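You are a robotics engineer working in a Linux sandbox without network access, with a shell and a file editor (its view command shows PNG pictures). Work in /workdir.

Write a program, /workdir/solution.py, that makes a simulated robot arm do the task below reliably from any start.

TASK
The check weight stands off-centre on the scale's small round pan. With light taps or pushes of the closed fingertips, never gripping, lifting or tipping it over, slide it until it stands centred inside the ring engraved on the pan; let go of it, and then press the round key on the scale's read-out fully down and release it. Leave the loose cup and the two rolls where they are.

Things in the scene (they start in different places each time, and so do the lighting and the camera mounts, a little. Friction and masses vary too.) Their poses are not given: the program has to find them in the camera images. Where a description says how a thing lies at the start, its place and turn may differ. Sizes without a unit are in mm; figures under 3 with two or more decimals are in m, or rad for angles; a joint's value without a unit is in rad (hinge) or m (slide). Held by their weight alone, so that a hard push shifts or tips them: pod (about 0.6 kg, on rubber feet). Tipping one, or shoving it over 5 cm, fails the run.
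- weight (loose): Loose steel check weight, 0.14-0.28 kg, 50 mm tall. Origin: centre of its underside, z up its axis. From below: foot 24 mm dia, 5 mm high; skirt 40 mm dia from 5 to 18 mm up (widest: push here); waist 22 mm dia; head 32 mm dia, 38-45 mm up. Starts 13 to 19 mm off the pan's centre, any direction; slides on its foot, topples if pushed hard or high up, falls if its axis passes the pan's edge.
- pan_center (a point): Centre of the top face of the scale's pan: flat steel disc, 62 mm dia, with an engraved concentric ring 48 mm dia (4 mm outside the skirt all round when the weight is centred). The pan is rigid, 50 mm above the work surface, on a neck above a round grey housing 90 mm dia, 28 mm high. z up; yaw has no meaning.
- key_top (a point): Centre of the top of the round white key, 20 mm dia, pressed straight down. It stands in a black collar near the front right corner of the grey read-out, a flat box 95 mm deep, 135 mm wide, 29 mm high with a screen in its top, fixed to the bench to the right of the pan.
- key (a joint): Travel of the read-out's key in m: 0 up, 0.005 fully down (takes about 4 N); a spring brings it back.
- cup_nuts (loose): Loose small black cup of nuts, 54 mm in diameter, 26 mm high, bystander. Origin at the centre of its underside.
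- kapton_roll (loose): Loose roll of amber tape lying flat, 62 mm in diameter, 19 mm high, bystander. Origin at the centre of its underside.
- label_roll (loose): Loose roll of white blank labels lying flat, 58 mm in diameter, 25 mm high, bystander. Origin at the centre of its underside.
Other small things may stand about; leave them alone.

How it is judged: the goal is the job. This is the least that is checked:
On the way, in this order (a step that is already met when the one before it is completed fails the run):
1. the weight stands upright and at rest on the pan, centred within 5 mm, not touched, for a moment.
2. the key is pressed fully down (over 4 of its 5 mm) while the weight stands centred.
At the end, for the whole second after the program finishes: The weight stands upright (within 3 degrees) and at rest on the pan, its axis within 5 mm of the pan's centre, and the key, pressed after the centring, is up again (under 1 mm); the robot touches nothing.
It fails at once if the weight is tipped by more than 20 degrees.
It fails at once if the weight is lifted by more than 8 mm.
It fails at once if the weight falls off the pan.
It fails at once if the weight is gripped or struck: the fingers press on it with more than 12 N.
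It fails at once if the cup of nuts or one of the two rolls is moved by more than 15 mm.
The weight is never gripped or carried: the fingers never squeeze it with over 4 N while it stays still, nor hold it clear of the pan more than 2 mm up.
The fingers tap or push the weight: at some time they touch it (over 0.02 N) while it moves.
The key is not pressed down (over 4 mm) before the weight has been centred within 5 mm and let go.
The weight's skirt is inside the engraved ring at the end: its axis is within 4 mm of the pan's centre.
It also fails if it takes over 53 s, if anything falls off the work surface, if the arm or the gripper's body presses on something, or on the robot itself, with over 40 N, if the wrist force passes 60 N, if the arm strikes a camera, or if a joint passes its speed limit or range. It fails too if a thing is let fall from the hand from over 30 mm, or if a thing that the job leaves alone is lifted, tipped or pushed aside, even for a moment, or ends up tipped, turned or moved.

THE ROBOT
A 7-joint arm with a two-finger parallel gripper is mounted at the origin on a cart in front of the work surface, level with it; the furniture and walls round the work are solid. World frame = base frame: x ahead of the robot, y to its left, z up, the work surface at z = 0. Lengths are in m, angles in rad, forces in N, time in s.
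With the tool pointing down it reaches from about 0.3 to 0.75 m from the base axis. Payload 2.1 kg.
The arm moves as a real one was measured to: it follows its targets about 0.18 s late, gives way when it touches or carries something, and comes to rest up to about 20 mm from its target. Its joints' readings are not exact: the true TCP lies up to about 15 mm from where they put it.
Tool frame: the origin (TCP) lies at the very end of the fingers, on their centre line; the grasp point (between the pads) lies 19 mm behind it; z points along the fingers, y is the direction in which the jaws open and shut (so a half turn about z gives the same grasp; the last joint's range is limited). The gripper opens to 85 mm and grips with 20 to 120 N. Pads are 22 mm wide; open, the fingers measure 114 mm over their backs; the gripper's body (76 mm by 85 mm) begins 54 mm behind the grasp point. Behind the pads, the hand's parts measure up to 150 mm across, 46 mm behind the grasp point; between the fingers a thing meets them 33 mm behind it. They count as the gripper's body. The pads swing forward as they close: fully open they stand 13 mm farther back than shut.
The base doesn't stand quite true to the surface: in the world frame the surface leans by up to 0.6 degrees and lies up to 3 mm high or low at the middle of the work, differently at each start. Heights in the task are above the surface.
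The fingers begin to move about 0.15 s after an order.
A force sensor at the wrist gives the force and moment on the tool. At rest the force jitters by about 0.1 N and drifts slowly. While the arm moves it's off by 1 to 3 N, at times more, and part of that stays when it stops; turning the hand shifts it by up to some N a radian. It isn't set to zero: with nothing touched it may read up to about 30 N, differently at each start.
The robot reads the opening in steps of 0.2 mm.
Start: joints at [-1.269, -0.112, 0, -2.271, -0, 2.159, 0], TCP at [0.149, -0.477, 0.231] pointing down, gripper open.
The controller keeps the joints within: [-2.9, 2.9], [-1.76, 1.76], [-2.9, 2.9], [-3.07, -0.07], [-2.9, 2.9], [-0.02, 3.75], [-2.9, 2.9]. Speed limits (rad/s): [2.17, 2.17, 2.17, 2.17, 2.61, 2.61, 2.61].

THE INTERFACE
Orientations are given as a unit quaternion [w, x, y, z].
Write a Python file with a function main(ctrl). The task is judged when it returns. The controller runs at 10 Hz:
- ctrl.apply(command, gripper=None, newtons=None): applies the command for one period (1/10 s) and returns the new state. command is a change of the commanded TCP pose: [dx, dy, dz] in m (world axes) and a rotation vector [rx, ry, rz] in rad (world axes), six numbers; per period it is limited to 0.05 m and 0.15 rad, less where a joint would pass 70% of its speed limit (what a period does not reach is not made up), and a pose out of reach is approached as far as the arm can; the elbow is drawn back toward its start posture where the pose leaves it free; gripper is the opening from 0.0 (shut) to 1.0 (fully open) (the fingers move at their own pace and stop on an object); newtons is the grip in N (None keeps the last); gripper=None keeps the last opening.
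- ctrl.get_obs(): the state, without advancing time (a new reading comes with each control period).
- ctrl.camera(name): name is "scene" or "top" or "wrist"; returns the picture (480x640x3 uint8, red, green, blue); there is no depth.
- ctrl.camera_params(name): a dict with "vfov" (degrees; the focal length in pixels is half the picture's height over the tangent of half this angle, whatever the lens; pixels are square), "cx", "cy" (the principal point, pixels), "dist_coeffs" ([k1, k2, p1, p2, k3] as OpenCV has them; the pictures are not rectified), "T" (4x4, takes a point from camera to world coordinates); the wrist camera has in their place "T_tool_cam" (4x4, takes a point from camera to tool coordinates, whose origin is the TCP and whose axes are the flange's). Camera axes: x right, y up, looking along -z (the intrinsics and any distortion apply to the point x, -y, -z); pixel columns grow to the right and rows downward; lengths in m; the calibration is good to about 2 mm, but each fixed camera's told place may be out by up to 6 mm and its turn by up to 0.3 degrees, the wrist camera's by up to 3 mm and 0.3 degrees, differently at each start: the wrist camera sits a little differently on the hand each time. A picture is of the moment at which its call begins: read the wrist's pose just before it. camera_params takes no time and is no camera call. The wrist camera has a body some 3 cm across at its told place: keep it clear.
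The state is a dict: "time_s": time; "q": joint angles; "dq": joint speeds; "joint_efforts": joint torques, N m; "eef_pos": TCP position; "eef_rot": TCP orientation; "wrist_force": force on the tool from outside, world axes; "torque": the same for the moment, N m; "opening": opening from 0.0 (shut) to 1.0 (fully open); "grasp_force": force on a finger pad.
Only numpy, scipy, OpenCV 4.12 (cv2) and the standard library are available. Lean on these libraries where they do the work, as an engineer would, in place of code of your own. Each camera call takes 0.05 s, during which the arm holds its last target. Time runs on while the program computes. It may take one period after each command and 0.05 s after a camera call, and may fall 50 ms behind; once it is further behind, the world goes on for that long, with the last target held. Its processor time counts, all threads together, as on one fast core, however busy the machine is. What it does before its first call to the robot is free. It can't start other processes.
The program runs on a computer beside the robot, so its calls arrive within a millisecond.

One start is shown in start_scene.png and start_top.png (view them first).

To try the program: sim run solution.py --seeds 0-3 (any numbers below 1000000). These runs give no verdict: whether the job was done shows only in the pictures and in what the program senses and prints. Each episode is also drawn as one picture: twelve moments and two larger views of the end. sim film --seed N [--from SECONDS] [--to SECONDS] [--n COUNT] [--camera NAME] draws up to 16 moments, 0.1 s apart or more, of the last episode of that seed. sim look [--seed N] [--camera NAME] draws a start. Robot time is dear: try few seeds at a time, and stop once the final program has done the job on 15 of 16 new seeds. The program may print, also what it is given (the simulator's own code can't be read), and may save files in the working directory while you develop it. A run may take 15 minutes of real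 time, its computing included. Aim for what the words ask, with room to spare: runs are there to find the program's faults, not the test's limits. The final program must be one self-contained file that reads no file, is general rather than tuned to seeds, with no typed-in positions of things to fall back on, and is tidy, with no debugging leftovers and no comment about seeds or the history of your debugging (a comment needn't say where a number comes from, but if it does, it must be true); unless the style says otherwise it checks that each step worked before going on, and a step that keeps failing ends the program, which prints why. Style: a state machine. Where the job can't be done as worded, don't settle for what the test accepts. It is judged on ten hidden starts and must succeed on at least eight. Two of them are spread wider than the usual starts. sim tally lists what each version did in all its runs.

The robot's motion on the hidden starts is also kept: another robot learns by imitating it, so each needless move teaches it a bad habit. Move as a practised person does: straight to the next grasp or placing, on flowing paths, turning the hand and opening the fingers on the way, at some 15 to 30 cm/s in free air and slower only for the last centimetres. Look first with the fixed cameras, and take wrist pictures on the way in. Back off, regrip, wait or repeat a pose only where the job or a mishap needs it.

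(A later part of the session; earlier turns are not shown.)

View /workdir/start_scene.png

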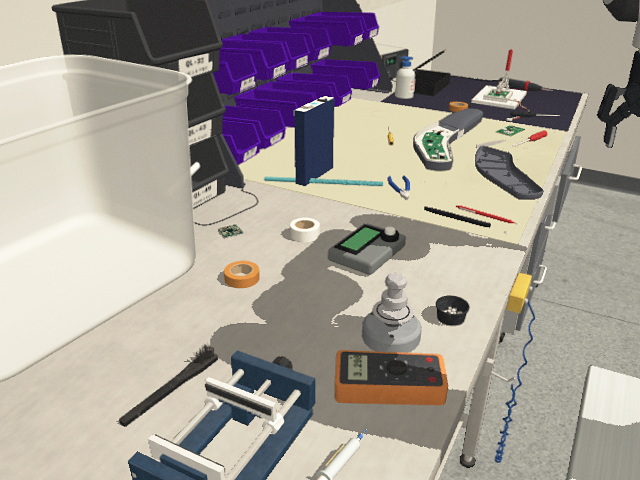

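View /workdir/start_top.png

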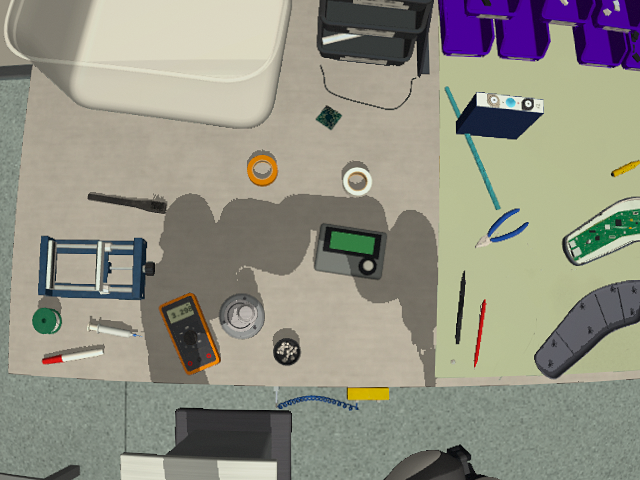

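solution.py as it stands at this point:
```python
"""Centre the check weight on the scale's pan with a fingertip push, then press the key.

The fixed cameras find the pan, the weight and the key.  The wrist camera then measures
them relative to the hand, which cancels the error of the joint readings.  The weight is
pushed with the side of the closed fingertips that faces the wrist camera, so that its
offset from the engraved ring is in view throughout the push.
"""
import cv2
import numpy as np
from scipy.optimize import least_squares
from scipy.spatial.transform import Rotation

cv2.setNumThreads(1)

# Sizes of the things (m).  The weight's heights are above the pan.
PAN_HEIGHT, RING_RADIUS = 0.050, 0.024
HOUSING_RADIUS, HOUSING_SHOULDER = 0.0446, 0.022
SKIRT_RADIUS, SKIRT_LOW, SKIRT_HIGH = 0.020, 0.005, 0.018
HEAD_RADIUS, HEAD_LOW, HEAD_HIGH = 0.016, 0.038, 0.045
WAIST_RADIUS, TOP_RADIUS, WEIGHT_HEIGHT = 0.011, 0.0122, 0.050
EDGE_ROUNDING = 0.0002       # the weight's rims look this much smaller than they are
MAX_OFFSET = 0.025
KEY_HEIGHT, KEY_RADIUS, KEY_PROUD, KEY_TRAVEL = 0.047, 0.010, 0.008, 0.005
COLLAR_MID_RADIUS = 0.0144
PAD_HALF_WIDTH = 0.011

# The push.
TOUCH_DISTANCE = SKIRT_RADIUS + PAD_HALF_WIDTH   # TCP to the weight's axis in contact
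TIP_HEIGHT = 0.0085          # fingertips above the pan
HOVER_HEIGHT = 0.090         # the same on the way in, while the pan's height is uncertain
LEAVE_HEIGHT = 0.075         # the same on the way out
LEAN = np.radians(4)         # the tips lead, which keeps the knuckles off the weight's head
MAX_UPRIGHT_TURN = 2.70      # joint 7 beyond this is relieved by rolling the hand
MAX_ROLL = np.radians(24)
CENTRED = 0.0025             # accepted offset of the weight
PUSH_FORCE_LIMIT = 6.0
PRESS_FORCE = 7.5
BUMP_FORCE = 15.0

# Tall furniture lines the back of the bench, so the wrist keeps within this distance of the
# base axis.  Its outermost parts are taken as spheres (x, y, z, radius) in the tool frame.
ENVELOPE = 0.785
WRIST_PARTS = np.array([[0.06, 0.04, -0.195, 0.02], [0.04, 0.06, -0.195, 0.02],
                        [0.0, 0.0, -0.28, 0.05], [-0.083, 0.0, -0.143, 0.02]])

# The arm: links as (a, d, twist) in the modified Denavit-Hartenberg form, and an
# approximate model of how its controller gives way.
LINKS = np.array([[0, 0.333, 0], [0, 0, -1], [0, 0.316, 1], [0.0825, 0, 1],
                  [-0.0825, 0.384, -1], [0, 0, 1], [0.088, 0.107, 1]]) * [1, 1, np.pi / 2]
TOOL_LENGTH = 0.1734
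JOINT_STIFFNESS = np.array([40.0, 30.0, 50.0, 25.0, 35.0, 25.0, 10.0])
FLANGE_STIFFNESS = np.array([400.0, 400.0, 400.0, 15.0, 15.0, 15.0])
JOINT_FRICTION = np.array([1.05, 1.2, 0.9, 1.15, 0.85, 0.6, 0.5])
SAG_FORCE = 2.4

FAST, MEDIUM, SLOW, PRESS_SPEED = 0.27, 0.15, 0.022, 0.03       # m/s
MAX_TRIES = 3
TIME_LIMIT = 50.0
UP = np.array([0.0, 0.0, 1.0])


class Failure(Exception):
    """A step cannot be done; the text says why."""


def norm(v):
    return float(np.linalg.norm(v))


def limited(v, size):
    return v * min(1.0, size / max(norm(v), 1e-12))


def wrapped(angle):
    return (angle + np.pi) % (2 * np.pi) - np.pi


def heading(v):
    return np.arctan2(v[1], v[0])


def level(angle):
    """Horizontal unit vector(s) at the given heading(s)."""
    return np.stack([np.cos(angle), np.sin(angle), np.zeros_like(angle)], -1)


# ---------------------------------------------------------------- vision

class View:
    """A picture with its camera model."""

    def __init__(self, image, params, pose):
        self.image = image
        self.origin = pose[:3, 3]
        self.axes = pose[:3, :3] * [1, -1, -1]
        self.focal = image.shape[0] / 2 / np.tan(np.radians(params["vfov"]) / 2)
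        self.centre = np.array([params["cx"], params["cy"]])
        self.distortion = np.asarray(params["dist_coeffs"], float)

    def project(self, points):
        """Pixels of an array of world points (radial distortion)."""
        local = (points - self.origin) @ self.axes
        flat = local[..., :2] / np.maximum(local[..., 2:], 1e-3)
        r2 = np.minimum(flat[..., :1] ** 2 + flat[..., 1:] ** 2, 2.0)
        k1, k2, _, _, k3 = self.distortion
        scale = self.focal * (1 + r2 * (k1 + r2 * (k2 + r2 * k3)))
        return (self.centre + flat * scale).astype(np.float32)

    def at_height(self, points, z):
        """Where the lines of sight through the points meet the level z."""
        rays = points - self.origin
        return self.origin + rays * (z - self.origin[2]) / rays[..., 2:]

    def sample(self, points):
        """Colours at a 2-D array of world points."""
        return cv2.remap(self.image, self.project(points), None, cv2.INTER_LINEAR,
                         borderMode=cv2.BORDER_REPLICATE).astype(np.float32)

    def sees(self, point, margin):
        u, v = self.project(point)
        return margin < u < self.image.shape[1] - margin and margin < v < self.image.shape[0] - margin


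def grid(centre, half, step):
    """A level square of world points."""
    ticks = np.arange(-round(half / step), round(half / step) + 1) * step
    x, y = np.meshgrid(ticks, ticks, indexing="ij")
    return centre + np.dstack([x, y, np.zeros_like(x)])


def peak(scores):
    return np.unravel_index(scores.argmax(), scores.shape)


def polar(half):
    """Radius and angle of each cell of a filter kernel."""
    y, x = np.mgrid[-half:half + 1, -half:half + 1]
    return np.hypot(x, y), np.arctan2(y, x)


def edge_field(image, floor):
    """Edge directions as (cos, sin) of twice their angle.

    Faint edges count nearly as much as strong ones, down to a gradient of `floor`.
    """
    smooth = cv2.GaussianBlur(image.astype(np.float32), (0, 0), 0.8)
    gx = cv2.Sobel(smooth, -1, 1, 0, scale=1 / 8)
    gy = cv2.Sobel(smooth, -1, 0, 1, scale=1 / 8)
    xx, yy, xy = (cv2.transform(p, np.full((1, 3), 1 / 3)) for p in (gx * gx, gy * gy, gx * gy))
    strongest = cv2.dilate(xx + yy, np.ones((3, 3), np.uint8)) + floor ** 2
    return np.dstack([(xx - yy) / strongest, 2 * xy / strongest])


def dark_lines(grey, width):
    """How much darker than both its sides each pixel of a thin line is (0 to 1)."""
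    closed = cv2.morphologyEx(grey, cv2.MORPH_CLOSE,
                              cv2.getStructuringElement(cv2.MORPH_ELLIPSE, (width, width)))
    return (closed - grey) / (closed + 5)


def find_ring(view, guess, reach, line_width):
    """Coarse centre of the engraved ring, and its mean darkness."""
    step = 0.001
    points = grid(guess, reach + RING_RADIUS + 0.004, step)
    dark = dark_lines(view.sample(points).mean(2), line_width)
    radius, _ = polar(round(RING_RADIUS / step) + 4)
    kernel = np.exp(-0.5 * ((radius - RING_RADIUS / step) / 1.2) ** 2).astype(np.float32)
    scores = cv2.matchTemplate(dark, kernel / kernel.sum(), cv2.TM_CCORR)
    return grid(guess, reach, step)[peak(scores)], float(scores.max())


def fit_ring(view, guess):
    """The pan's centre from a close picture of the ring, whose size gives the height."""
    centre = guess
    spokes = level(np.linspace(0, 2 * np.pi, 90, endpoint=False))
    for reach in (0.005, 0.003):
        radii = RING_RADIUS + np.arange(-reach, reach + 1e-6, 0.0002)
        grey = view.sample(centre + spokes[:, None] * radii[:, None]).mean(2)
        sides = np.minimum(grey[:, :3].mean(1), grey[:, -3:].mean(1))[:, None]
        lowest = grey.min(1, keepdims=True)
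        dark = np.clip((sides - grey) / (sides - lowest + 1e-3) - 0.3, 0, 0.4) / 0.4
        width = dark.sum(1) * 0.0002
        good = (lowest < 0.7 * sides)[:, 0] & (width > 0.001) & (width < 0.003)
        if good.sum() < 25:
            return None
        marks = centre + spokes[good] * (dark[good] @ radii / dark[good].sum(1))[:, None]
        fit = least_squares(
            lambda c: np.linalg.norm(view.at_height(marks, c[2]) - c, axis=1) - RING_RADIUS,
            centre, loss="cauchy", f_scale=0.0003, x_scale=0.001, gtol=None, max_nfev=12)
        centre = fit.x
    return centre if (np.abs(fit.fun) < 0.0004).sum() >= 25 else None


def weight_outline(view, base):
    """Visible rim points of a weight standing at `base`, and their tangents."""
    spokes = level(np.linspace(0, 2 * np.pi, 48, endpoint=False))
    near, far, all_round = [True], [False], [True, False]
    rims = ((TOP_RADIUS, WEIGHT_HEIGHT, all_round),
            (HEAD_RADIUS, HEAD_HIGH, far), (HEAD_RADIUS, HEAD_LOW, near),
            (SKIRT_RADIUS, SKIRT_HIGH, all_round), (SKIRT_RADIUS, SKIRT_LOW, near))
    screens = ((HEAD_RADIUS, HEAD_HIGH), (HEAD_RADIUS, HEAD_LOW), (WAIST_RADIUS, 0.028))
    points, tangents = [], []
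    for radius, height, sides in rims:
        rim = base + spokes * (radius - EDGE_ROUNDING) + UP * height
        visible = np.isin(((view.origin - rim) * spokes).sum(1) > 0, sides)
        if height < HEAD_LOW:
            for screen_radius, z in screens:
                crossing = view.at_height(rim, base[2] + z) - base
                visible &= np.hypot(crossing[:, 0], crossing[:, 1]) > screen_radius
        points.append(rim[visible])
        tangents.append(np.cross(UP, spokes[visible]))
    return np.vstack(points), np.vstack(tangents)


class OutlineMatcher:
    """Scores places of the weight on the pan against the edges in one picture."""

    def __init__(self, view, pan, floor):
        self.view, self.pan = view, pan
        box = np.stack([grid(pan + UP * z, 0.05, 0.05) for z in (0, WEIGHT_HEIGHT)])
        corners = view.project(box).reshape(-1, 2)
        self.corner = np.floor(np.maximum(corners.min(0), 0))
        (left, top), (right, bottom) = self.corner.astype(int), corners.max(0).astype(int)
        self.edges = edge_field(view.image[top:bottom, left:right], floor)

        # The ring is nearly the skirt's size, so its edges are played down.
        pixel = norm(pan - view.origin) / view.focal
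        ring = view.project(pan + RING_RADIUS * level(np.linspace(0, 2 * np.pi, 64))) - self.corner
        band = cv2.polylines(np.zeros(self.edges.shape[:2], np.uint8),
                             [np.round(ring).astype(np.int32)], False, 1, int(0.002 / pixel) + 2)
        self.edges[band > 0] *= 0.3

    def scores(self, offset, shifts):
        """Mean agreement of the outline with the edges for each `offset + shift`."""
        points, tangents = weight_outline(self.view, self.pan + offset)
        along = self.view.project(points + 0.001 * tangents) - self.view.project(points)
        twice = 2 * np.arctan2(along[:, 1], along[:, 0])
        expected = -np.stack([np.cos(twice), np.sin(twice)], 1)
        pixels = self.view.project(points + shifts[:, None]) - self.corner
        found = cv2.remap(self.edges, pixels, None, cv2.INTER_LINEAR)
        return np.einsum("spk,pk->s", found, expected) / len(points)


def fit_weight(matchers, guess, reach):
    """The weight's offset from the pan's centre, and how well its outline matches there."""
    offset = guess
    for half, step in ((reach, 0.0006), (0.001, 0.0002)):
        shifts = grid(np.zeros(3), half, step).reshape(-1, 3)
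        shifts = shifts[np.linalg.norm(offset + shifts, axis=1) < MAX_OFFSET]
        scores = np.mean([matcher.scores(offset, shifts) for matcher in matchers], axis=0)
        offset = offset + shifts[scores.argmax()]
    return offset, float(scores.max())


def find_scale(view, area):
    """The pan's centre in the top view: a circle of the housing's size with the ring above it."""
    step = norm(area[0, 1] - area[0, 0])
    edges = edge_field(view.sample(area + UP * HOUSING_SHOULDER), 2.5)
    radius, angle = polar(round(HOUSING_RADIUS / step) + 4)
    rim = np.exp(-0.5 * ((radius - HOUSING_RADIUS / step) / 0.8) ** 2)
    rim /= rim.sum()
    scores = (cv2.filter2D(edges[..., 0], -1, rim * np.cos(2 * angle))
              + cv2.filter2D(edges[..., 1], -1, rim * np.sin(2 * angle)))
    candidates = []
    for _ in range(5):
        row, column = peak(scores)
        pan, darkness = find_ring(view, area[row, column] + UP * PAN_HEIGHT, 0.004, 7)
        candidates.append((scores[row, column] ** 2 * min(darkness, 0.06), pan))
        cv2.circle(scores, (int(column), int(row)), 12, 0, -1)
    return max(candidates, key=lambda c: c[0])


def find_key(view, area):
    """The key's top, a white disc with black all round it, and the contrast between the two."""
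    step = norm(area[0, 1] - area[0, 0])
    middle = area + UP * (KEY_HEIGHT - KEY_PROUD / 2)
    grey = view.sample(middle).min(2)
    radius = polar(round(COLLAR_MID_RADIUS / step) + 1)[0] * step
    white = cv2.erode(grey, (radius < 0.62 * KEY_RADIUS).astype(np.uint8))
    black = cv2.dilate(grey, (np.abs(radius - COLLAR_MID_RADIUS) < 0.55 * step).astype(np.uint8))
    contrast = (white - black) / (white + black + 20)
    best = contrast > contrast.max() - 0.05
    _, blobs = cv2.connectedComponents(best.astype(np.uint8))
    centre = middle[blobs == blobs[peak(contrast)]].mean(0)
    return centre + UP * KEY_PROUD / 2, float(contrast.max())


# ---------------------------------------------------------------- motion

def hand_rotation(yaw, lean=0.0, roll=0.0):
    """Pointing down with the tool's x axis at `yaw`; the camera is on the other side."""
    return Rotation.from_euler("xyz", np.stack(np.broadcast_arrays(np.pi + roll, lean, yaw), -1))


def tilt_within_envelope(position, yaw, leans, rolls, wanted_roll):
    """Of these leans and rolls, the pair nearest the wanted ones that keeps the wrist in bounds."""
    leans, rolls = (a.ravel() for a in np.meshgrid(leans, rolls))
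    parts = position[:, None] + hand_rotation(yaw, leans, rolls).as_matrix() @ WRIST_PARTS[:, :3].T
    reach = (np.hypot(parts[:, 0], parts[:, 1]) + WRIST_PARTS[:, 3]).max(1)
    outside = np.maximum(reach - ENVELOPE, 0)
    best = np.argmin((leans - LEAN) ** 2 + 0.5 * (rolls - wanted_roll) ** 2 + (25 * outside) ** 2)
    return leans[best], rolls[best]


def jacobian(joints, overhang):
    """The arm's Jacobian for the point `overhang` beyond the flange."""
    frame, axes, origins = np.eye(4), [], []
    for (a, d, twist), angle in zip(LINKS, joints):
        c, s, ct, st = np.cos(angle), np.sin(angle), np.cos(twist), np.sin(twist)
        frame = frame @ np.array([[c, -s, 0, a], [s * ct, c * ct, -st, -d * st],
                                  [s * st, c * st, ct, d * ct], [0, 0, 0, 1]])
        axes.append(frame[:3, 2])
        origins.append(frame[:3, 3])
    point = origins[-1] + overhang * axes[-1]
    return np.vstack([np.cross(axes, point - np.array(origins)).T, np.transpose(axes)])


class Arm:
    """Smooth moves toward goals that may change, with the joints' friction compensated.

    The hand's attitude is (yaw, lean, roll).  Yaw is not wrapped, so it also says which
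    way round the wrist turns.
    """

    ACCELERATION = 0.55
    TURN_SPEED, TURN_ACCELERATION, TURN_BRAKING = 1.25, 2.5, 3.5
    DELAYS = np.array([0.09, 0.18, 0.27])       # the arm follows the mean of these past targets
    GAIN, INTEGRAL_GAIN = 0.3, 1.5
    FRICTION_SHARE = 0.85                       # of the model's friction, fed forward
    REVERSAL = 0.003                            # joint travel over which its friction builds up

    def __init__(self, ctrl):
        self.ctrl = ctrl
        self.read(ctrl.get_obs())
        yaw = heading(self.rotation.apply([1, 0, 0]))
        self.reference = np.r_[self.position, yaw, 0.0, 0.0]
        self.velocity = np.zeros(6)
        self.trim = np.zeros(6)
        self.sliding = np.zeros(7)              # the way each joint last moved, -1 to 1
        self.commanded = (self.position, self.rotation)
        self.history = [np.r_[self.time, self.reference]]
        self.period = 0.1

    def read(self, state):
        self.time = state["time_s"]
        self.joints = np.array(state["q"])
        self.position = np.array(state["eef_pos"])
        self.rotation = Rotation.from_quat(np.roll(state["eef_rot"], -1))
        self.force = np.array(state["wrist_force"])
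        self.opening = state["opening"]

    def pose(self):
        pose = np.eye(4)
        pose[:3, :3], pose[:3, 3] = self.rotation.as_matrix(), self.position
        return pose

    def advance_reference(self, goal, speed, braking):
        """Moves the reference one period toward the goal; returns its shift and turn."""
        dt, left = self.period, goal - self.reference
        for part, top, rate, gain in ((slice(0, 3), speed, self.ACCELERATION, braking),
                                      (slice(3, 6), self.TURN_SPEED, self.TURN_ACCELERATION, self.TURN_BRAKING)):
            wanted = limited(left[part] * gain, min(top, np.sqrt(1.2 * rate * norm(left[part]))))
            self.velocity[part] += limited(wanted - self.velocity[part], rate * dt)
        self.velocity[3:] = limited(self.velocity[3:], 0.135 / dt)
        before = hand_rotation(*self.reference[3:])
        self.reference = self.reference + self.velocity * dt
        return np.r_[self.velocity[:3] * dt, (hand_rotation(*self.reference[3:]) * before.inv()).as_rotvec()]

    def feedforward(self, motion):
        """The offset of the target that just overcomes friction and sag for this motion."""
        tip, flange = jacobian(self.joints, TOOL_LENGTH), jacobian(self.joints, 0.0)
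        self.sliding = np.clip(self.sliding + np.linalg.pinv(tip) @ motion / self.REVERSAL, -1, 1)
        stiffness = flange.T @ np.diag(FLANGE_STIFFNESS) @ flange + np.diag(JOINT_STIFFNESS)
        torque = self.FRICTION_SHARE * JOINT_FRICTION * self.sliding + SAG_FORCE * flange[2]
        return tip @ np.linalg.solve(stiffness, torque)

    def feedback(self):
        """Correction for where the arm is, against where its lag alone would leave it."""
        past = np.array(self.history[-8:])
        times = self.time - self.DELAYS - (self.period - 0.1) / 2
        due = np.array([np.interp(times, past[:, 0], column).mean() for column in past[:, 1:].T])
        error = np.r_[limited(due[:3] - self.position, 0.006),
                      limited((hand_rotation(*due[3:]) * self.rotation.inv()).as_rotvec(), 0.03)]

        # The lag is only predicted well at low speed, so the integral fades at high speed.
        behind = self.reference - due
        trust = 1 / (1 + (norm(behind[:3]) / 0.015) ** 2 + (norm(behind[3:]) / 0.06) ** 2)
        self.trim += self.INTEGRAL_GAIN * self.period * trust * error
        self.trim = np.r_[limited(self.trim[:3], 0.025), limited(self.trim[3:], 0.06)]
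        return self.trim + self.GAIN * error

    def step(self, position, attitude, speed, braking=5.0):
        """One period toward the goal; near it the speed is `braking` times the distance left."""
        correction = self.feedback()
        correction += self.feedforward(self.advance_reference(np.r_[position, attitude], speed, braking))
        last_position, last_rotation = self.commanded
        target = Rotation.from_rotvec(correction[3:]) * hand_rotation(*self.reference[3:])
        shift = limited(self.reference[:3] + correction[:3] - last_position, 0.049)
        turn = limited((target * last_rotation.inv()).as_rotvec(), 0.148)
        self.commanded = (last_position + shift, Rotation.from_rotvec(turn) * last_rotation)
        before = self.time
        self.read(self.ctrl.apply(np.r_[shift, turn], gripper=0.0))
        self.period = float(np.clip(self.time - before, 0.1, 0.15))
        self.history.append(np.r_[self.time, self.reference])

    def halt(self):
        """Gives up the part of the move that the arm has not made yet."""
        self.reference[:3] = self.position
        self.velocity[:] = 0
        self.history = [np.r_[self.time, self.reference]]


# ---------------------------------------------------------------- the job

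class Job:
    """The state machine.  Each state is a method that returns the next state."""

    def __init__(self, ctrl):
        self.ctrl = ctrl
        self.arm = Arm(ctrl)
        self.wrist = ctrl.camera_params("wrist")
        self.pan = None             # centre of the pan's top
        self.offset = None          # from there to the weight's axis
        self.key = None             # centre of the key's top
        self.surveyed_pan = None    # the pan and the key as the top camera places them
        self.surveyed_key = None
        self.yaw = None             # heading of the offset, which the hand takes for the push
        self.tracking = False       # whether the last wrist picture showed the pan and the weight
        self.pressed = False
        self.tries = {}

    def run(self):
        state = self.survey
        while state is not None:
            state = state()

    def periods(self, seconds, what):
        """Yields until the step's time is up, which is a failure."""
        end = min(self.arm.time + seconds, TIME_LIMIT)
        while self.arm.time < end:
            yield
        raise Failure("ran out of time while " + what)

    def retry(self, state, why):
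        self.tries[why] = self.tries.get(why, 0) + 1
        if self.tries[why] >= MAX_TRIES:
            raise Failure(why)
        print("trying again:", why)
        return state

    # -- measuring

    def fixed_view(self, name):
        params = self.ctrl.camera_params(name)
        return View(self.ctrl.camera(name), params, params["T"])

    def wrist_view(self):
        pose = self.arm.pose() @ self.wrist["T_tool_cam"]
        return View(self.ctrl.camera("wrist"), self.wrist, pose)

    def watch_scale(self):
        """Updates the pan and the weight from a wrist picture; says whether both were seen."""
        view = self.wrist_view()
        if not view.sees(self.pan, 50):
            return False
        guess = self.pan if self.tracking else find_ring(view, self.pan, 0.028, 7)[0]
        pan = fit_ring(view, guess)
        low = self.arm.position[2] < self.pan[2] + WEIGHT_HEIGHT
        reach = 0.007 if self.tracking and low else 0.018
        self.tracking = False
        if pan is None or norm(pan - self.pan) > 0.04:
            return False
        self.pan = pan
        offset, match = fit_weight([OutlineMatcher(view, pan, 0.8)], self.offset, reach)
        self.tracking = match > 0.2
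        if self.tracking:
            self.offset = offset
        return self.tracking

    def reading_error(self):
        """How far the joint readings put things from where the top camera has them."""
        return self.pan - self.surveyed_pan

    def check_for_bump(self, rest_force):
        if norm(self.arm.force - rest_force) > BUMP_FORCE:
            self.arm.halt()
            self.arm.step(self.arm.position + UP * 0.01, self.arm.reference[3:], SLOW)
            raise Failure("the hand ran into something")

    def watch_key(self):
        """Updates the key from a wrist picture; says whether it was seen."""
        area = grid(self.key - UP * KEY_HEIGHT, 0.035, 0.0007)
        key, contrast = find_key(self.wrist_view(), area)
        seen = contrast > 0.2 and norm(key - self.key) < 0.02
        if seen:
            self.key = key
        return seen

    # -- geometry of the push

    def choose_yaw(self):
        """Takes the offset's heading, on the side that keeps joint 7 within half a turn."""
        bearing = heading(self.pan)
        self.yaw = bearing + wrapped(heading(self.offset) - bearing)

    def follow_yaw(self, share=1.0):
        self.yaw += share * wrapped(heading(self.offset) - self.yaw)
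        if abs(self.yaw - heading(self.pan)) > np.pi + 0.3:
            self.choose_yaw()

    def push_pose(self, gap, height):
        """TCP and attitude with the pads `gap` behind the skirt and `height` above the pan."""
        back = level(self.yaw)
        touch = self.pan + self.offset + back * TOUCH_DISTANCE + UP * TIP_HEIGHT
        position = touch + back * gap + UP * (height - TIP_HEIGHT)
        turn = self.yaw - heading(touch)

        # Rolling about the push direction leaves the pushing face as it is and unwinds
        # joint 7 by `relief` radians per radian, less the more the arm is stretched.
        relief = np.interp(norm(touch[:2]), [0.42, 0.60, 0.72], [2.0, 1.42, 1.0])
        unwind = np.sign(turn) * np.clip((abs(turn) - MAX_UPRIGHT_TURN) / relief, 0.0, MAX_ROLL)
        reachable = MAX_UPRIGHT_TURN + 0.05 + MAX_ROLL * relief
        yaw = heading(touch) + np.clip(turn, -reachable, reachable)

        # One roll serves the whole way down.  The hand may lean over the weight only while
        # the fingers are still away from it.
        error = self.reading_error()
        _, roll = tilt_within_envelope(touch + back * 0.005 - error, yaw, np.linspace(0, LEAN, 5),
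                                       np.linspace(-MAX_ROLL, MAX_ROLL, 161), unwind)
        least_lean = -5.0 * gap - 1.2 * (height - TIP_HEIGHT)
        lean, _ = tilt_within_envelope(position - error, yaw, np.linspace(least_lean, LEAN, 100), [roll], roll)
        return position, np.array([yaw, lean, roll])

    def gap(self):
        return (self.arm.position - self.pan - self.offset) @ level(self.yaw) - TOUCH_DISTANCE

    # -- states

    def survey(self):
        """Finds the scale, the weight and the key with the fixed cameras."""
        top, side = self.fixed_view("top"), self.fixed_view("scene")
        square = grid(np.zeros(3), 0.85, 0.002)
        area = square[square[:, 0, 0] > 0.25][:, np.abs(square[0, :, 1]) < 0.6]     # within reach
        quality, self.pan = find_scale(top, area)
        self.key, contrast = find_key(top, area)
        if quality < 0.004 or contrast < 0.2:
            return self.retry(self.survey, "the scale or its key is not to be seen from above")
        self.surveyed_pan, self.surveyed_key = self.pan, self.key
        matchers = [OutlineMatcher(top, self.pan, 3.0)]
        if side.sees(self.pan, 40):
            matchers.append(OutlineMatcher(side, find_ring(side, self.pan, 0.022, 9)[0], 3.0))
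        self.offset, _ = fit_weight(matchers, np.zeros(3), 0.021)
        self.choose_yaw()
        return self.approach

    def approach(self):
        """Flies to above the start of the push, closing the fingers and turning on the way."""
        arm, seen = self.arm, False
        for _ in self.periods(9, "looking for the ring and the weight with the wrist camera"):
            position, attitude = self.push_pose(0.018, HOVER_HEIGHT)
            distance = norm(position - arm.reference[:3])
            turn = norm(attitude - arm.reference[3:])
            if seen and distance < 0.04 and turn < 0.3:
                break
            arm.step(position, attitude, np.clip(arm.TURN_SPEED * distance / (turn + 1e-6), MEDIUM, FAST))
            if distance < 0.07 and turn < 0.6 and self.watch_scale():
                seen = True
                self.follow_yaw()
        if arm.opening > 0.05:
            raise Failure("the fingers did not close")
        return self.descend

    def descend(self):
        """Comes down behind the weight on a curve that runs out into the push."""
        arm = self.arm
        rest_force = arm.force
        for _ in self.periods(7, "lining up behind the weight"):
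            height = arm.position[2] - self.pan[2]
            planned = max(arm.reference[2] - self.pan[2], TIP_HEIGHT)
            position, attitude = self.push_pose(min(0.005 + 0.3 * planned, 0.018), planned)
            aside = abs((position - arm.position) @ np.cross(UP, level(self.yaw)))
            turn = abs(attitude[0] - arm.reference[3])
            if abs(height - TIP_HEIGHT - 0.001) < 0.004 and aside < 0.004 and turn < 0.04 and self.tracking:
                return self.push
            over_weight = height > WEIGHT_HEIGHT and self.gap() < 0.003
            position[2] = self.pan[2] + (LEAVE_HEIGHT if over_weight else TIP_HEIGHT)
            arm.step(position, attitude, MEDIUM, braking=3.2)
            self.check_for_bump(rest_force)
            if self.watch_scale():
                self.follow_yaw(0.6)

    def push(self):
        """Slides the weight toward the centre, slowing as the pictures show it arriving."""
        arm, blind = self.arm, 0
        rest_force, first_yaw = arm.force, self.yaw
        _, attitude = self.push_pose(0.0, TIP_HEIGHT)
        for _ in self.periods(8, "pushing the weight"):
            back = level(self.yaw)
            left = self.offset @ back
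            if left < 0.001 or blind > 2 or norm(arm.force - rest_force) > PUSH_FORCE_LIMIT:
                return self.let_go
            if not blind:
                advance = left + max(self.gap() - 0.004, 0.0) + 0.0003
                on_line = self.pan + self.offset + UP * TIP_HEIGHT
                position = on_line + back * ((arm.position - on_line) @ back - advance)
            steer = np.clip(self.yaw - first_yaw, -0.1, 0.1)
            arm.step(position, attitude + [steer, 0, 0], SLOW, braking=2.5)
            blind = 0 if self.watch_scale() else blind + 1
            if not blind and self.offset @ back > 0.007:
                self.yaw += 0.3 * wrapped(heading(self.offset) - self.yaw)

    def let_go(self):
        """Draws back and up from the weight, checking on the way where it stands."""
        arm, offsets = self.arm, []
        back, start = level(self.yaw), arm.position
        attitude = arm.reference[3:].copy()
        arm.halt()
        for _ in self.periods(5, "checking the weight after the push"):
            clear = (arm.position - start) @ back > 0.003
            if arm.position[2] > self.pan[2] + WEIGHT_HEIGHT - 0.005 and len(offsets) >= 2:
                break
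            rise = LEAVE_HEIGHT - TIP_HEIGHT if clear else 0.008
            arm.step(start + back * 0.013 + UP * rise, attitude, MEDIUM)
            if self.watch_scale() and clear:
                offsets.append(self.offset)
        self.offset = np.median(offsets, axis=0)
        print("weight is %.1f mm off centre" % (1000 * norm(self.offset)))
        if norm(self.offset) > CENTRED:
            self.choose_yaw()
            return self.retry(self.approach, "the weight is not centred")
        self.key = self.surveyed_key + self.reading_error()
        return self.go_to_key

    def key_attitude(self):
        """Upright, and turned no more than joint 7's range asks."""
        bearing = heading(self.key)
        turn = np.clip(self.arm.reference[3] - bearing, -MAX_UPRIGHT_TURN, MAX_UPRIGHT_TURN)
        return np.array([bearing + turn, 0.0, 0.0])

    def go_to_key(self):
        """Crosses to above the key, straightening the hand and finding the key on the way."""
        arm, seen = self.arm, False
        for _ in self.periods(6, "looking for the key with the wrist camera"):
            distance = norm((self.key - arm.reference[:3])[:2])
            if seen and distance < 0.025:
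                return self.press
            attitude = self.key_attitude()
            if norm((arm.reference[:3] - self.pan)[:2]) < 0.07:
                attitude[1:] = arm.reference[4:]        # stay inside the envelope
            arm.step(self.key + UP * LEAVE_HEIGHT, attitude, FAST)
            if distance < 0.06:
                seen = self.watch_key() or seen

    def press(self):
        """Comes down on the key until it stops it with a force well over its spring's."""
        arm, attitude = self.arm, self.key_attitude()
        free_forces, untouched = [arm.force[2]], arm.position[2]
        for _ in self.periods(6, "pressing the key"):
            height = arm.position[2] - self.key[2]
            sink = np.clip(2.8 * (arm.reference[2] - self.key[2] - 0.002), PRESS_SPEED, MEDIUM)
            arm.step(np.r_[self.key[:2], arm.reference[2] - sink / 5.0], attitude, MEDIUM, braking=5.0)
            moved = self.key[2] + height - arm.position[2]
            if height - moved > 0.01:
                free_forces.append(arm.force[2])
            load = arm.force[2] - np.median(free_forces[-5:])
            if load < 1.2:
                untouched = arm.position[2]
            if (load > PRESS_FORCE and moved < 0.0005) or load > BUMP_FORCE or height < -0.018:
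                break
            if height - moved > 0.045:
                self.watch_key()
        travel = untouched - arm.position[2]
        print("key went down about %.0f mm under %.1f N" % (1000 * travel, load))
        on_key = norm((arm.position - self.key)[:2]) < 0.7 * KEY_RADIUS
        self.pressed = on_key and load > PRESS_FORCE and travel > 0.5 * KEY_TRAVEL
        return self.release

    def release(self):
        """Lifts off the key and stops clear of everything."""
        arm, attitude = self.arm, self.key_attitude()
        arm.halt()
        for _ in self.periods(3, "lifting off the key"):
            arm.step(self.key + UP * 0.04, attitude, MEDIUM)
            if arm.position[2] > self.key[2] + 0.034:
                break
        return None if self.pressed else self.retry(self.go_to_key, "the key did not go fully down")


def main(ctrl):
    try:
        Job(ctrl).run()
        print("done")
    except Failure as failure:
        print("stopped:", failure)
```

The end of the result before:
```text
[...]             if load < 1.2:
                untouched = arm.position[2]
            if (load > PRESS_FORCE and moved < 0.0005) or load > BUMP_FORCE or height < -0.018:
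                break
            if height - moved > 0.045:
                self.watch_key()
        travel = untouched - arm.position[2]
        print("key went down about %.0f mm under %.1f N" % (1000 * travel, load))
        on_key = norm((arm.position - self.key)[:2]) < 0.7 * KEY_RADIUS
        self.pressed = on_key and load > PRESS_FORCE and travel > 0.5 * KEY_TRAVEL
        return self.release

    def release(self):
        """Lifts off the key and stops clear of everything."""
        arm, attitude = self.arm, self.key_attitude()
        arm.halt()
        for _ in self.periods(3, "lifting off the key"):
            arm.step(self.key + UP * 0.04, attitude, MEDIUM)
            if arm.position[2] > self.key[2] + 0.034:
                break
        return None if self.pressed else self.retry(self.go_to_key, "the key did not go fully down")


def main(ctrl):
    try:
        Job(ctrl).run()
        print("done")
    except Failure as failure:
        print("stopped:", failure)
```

```bash
cd /workdir; python3 - <<'E'
s=open('solution.py').read()
def rep(a,b):
    global s
    assert s.count(a)==1,a
    s=s.replace(a,b)
i=s.index("    def press(self)");j=s.index("        travel = untouched")
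s=s[:i]+'''    def press(self):
        """Comes down on the key until it stands still under a force well over its spring's."""
        arm, attitude = self.arm, self.key_attitude()
        free_forces, untouched = [arm.force[2]], arm.position[2]
        for _ in self.periods(6, "pressing the key"):
            before = arm.position[2]
            sink = np.clip(2.8 * (arm.reference[2] - self.key[2] - 0.002), PRESS_SPEED, MEDIUM)
            goal = np.r_[self.key[:2], arm.reference[2] - sink / 5.0]
            arm.step(goal, attitude, MEDIUM, braking=5.0)
            height = arm.position[2] - self.key[2]
            if height > 0.01:
                free_forces.append(arm.force[2])
            load = arm.force[2] - np.median(free_forces[-5:])
            if load < 1.2:
                untouched = arm.position[2]
            bottomed = load > PRESS_FORCE and before - arm.position[2] < 0.0005
            if bottomed or load > BUMP_FORCE or height < -0.02:
                break
            if height > 0.045:
                self.watch_key()
'''+s[j:]
i=s.index("    def check_for_bump");j=s.index("    def watch_key");blk=s[i:j];s=s[:i]+s[j:]
blk=blk.replace('rest_force):\n','rest_force):\n        """Eases off and gives up if the wrist feels a contact in what should be free air."""\n',1)
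rep("    # -- measuring\n",blk+"    # -- measuring\n")
rep("        turn = self.yaw - heading(touch)\n","        turn = self.yaw - heading(touch)\n")
rep("            arm.step(position, attitude, np.clip(arm.TURN_SPEED * distance / (turn + 1e-6), MEDIUM, FAST))\n","            speed = np.clip(arm.TURN_SPEED * distance / (turn + 1e-6), MEDIUM, FAST)\n            arm.step(position, attitude, speed)\n")
rep("            if abs(height - TIP_HEIGHT - 0.001) < 0.004 and aside < 0.004 and turn < 0.04 and self.tracking:","            lined_up = -0.003 < height - TIP_HEIGHT < 0.005 and aside < 0.004 and turn < 0.04\n            if lined_up and self.tracking:")
rep("        lean, _ = tilt_within_envelope(position - error, yaw, np.linspace(least_lean, LEAN, 100), [roll], roll)","        lean, _ = tilt_within_envelope(position - error, yaw, np.linspace(least_lean, LEAN, 100),\n                                       [roll], roll)")
rep("    def follow_yaw(self, share=1.0):\n","    def follow_yaw(self, share=1.0):\n        \"\"\"Follows a new measurement, changing sides only if the hand cannot get there.\"\"\"\n")
rep("    def gap(self):\n","    def gap(self):\n        \"\"\"Distance from the pads to the skirt along the push.\"\"\"\n")
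open('solution.py','w').write(s)
E
sim run solution.py --seeds 2000-2003
```

```text
seed 2000: ran (11.71 s, 0.21 s of it while the program computed)
  peaks (forces smoothed over 0.04 s; joint_speed as a share of its limit): {'wrist_N': 11.71, 'joint_speed': 0.65}
  printed:
    weight is 0.4 mm off centre
    key went down about 5 mm under 11.3 N
    done
seed 2001: ran (10.79 s, 0.24 s of it while the program computed)
  peaks (forces smoothed over 0.04 s; joint_speed as a share of its limit): {'wrist_N': 13.04, 'joint_speed': 0.26}
  printed:
    weight is 0.7 mm off centre
    key went down about 6 mm under 11.5 N
    done
seed 2002: ran (12.37 s, 0.23 s of it while the program computed)
  peaks (forces smoothed over 0.04 s; joint_speed as a share of its limit): {'wrist_N': 12.02, 'joint_speed': 0.32}
  printed:
    weight is 1.2 mm off centre
    key went down about 6 mm under 10.9 N
    done
seed 2003: ran (11.04 s, 0.19 s of it while the program computed)
  peaks (forces smoothed over 0.04 s; joint_speed as a share of its limit): {'wrist_N': 13.62, 'joint_speed': 0.26}
  printed:
    weight is 1.0 mm off centre
    key went down about 5 mm under 12.0 N
    done
seed 2000 drawn, picture: /workdir/pics/film_45_2000.png
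seed 2001 drawn, picture: /workdir/pics/film_45_2001.png
seed 2002 drawn, picture: /workdir/pics/film_45_2002.png
seed 2003 drawn, picture: /workdir/pics/film_45_2003.png
4 run
```

View /workdir/pics/film_45_2002.png

```bash
cd /workdir; sim run solution.py --seeds 2004-2009 | grep -v -e drawn -e printed
```

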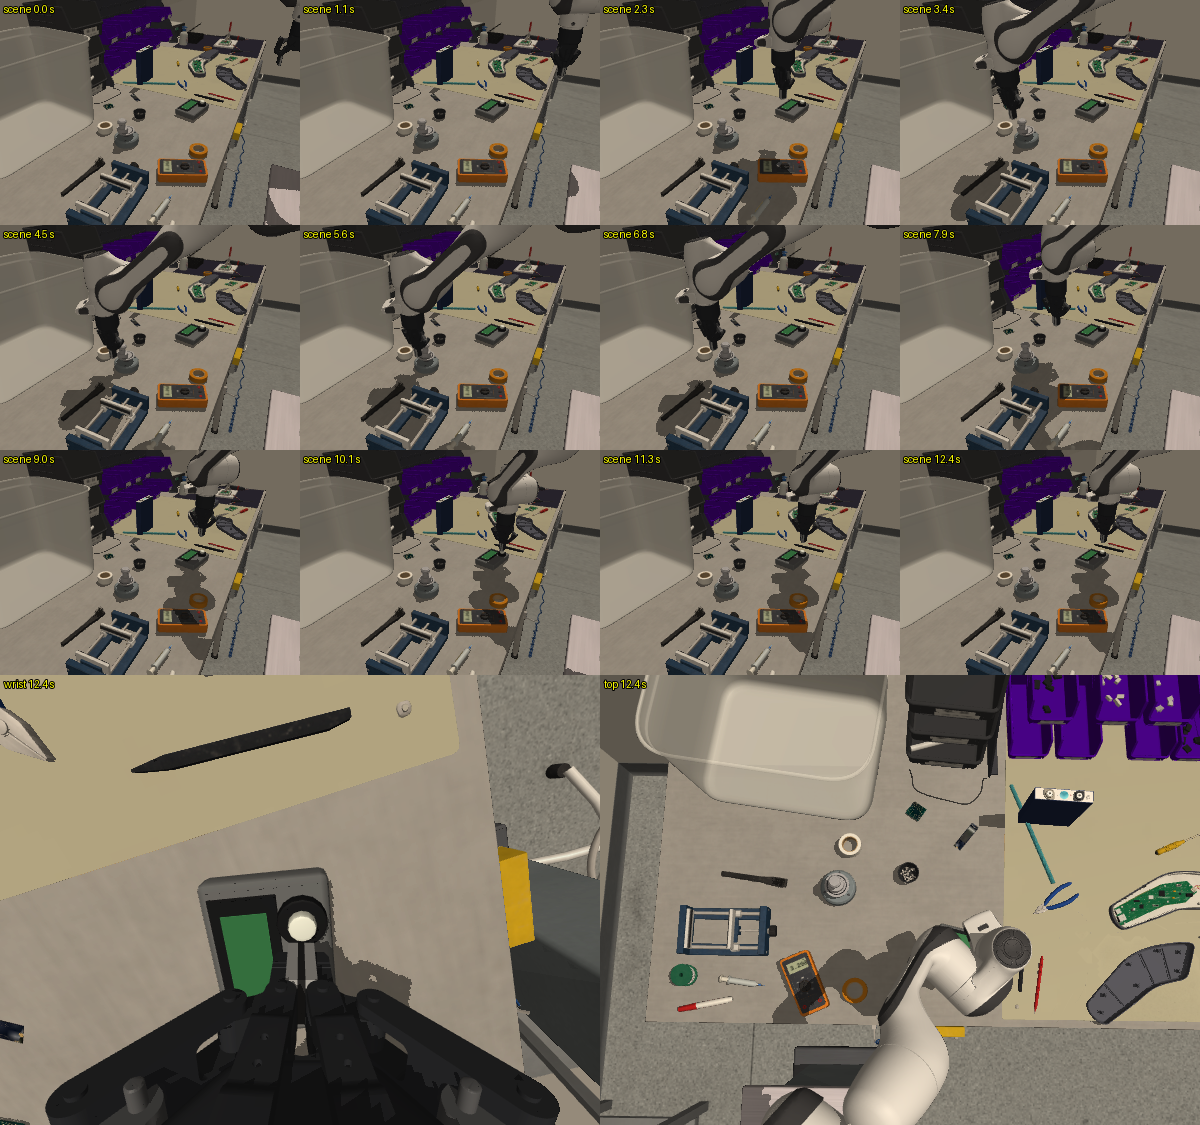

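```text
seed 2004: ran (11.59 s, 0.19 s of it while the program computed)
  peaks (forces smoothed over 0.04 s; joint_speed as a share of its limit): {'wrist_N': 11.56, 'joint_speed': 0.49}
    weight is 0.2 mm off centre
    key went down about 7 mm under 10.6 N
    done
seed 2005: ran (11.08 s, 0.18 s of it while the program computed)
  peaks (forces smoothed over 0.04 s; joint_speed as a share of its limit): {'wrist_N': 12.49, 'joint_speed': 0.21}
    weight is 0.8 mm off centre
    key went down about 6 mm under 11.5 N
    done
seed 2006: ran (12.29 s, 0.14 s of it while the program computed)
  peaks (forces smoothed over 0.04 s; joint_speed as a share of its limit): {'wrist_N': 12.85, 'joint_speed': 0.28}
    weight is 1.1 mm off centre
    key went down about 6 mm under 11.7 N
    done
seed 2007: ran (11.6 s, 0.2 s of it while the program computed)
  peaks (forces smoothed over 0.04 s; joint_speed as a share of its limit): {'wrist_N': 11.91, 'joint_speed': 0.6}
    weight is 0.3 mm off centre
    key went down about 7 mm under 10.7 N
    done
seed 2008: ran (12.05 s, 0.2 s of it while the program computed)
  peaks (forces smoothed over 0.04 s; joint_speed as a share of its limit): {'wrist_N': 11.07, 'joint_speed': 0.32}
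    weight is 0.6 mm off centre
    key went down about 7 mm under 10.2 N
    done
seed 2009: ran (12.42 s, 0.12 s of it while the program computed)
  peaks (forces smoothed over 0.04 s; joint_speed as a share of its limit): {'wrist_N': 9.8, 'joint_speed': 0.39}
    weight is 0.4 mm off centre
    key went down about 7 mm under 9.8 N
    done
6 run
```

```bash
cd /workdir; sim run solution.py --seeds 2010-2015 | grep -v -e drawn -e printed; sim tally | tail -20; python3 - <<'E'
import cv2,glob,numpy as np
ims=[]
for s in range(2000,2016):
    im=cv2.imread(sorted(glob.glob('pics/film_*_%d.png'%s))[-1]); ims.append(cv2.resize(im[830:1030,720:980],None,fx=1.7,fy=1.7,interpolation=cv2.INTER_CUBIC))
cv2.imwrite('a.png',np.vstack([np.hstack(ims[i:i+4]) for i in range(0,16,4)]))
E
```

View /workdir/a.png

```text
seed 2010: ran (12.47 s, 0.28 s of it while the program computed)
  peaks (forces smoothed over 0.04 s; joint_speed as a share of its limit): {'wrist_N': 10.97, 'joint_speed': 0.27}
    weight is 0.6 mm off centre
    key went down about 7 mm under 9.3 N
    done
seed 2011: ran (12.1 s, 0.2 s of it while the program computed)
  peaks (forces smoothed over 0.04 s; joint_speed as a share of its limit): {'wrist_N': 10.59, 'joint_speed': 0.27}
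    weight is 0.6 mm off centre
    key went down about 5 mm under 9.2 N
    done
seed 2012: ran (10.92 s, 0.22 s of it while the program computed)
  peaks (forces smoothed over 0.04 s; joint_speed as a share of its limit): {'wrist_N': 10.17, 'joint_speed': 0.38}
    weight is 0.3 mm off centre
    key went down about 6 mm under 8.8 N
    done
seed 2013: ran (11.56 s, 0.21 s of it while the program computed)
  peaks (forces smoothed over 0.04 s; joint_speed as a share of its limit): {'wrist_N': 12.99, 'joint_speed': 0.39}
    weight is 0.6 mm off centre
    key went down about 5 mm under 11.2 N
    done
seed 2014: ran (12.57 s, 0.22 s of it while the program computed)
  peaks (forces smoothed over 0.04 s; joint_speed as a share of its limit): {'wrist_N': 13.02, 'joint_speed': 0.38}
    weight is 0.6 mm off centre
    key went down about 5 mm under 11.9 N
    done
seed 2015: ran (11.44 s, 0.19 s of it while the program computed)
  peaks (forces smoothed over 0.04 s; joint_speed as a share of its limit): {'wrist_N': 12.62, 'joint_speed': 0.32}
    weight is 1.0 mm off centre
    key went down about 6 mm under 11.4 N
    done
6 run
version 1, probe.py: 1 runs, on seeds 0; peak wrist force 0 N, highest fall 0 mm, largest shift of a thing to be left alone 0 mm
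version 2, probe.py: 12 runs, on seeds 0-11; peak wrist force 0 N, highest fall 0 mm, largest shift of a thing to be left alone 0 mm
version 3, probe.py: 12 runs, on seeds 0-11; peak wrist force 0 N, highest fall 0 mm, largest shift of a thing to be left alone 0 mm
version 4, exp.py: 1 runs, on seeds 0; peak wrist force 1 N, highest fall 0 mm, largest shift of a thing to be left alone 0 mm
version 5, dev.py: 4 runs, on seeds 0-3; peak wrist force 36 N, highest fall 0 mm, largest shift of a thing to be left alone 0 mm
version 6, dev.py: 2 runs, on seeds 1-2; peak wrist force 11 N, highest fall 0 mm, largest shift of a thing to be left alone 0 mm
version 7, dev.py: 4 runs, on seeds 106,123,130,144; peak wrist force 14 N, highest fall 0 mm, largest shift of a thing to be left alone 0 mm
version 8, dev.py: 4 runs, on seeds 4-7; peak wrist force 12 N, highest fall 0 mm, largest shift of a thing to be left alone 0 mm
version 9, dev.py: 1 runs, on seeds 8; peak wrist force 15 N, highest fall 0 mm, largest shift of a thing to be left alone 0 mm
version 10, solution.py as it stands: 16 runs, on seeds 2000-2015; peak wrist force 14 N, highest fall 0 mm, largest shift of a thing to be left alone 0 mm
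```

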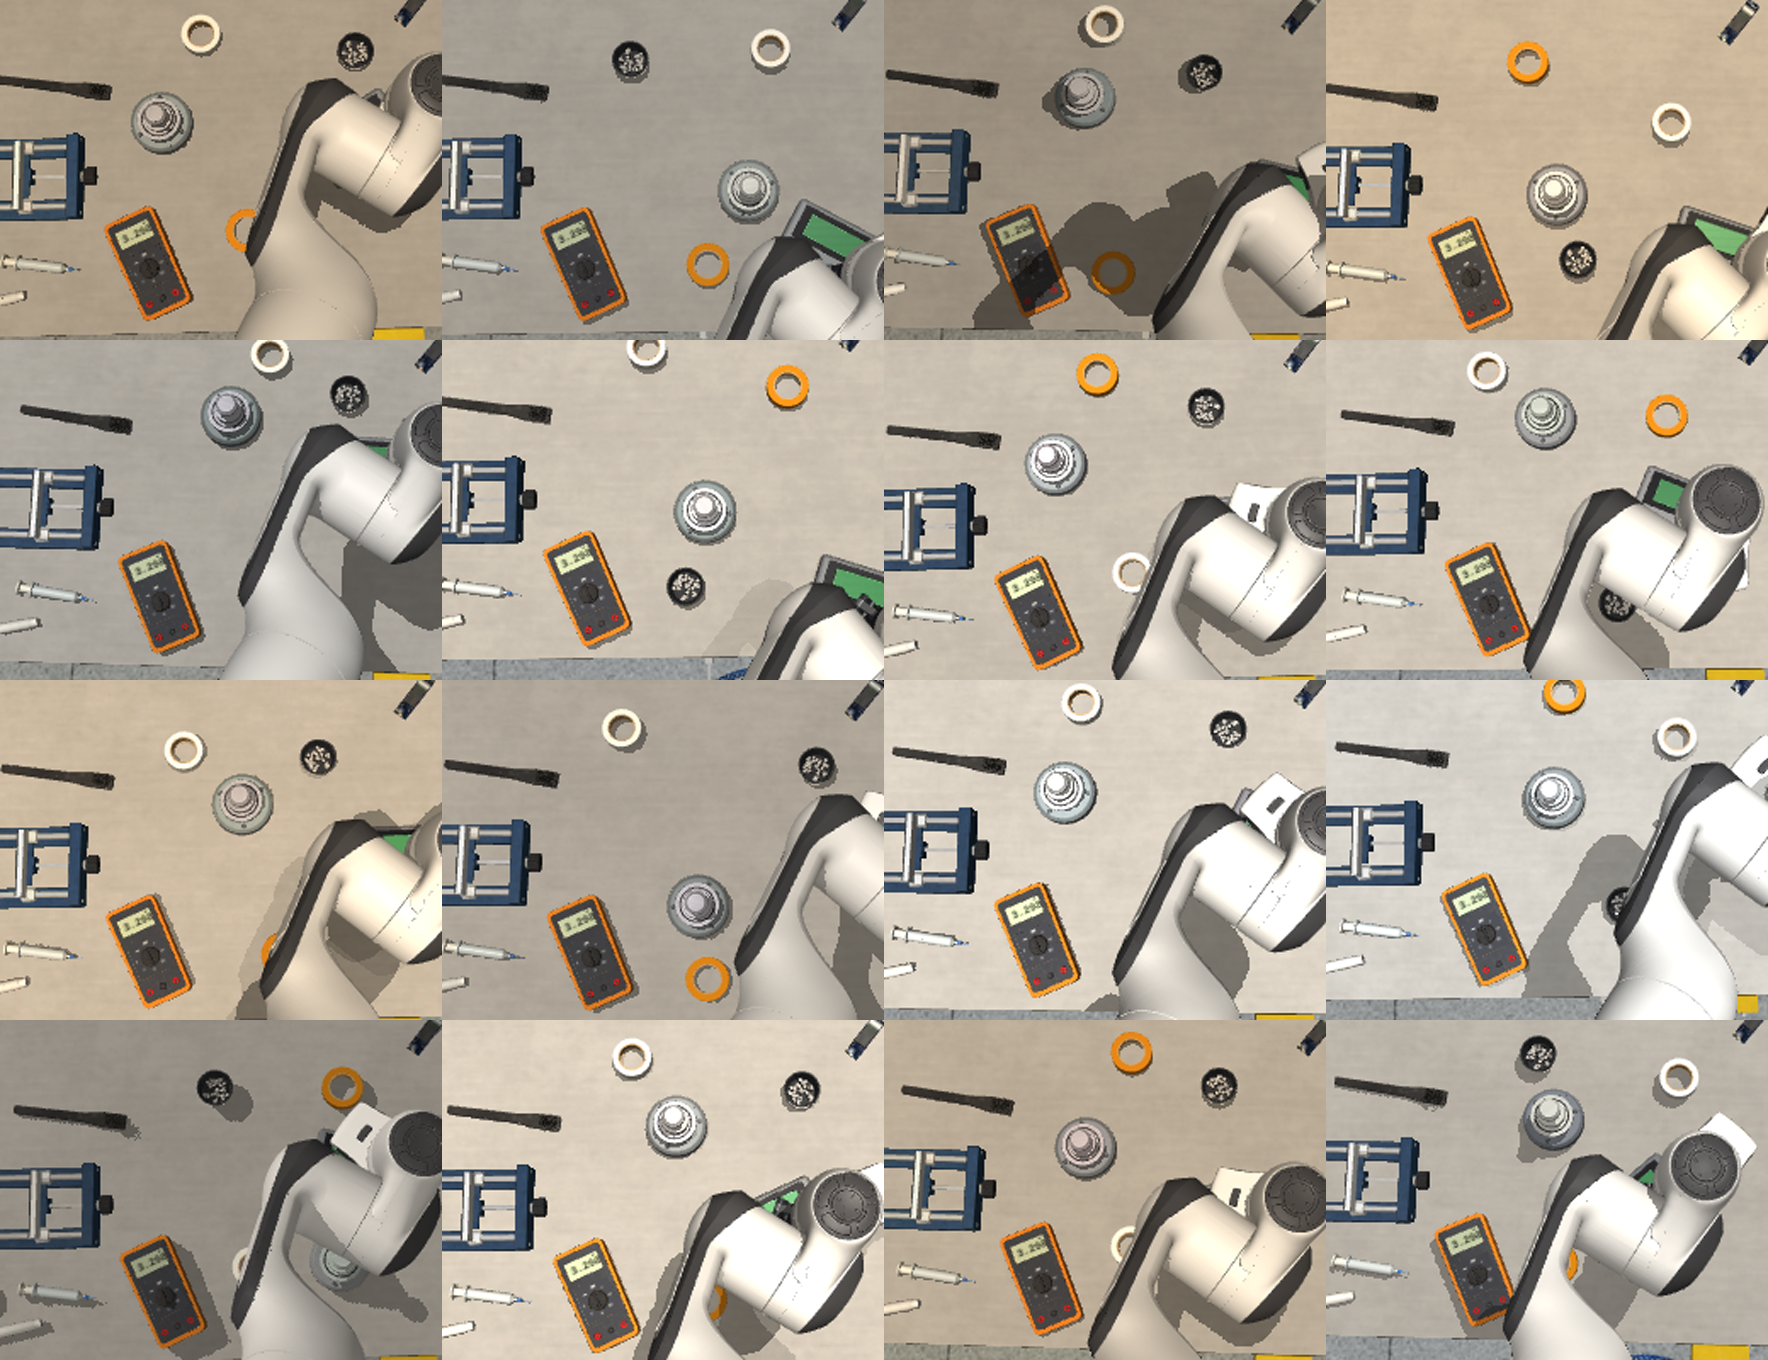

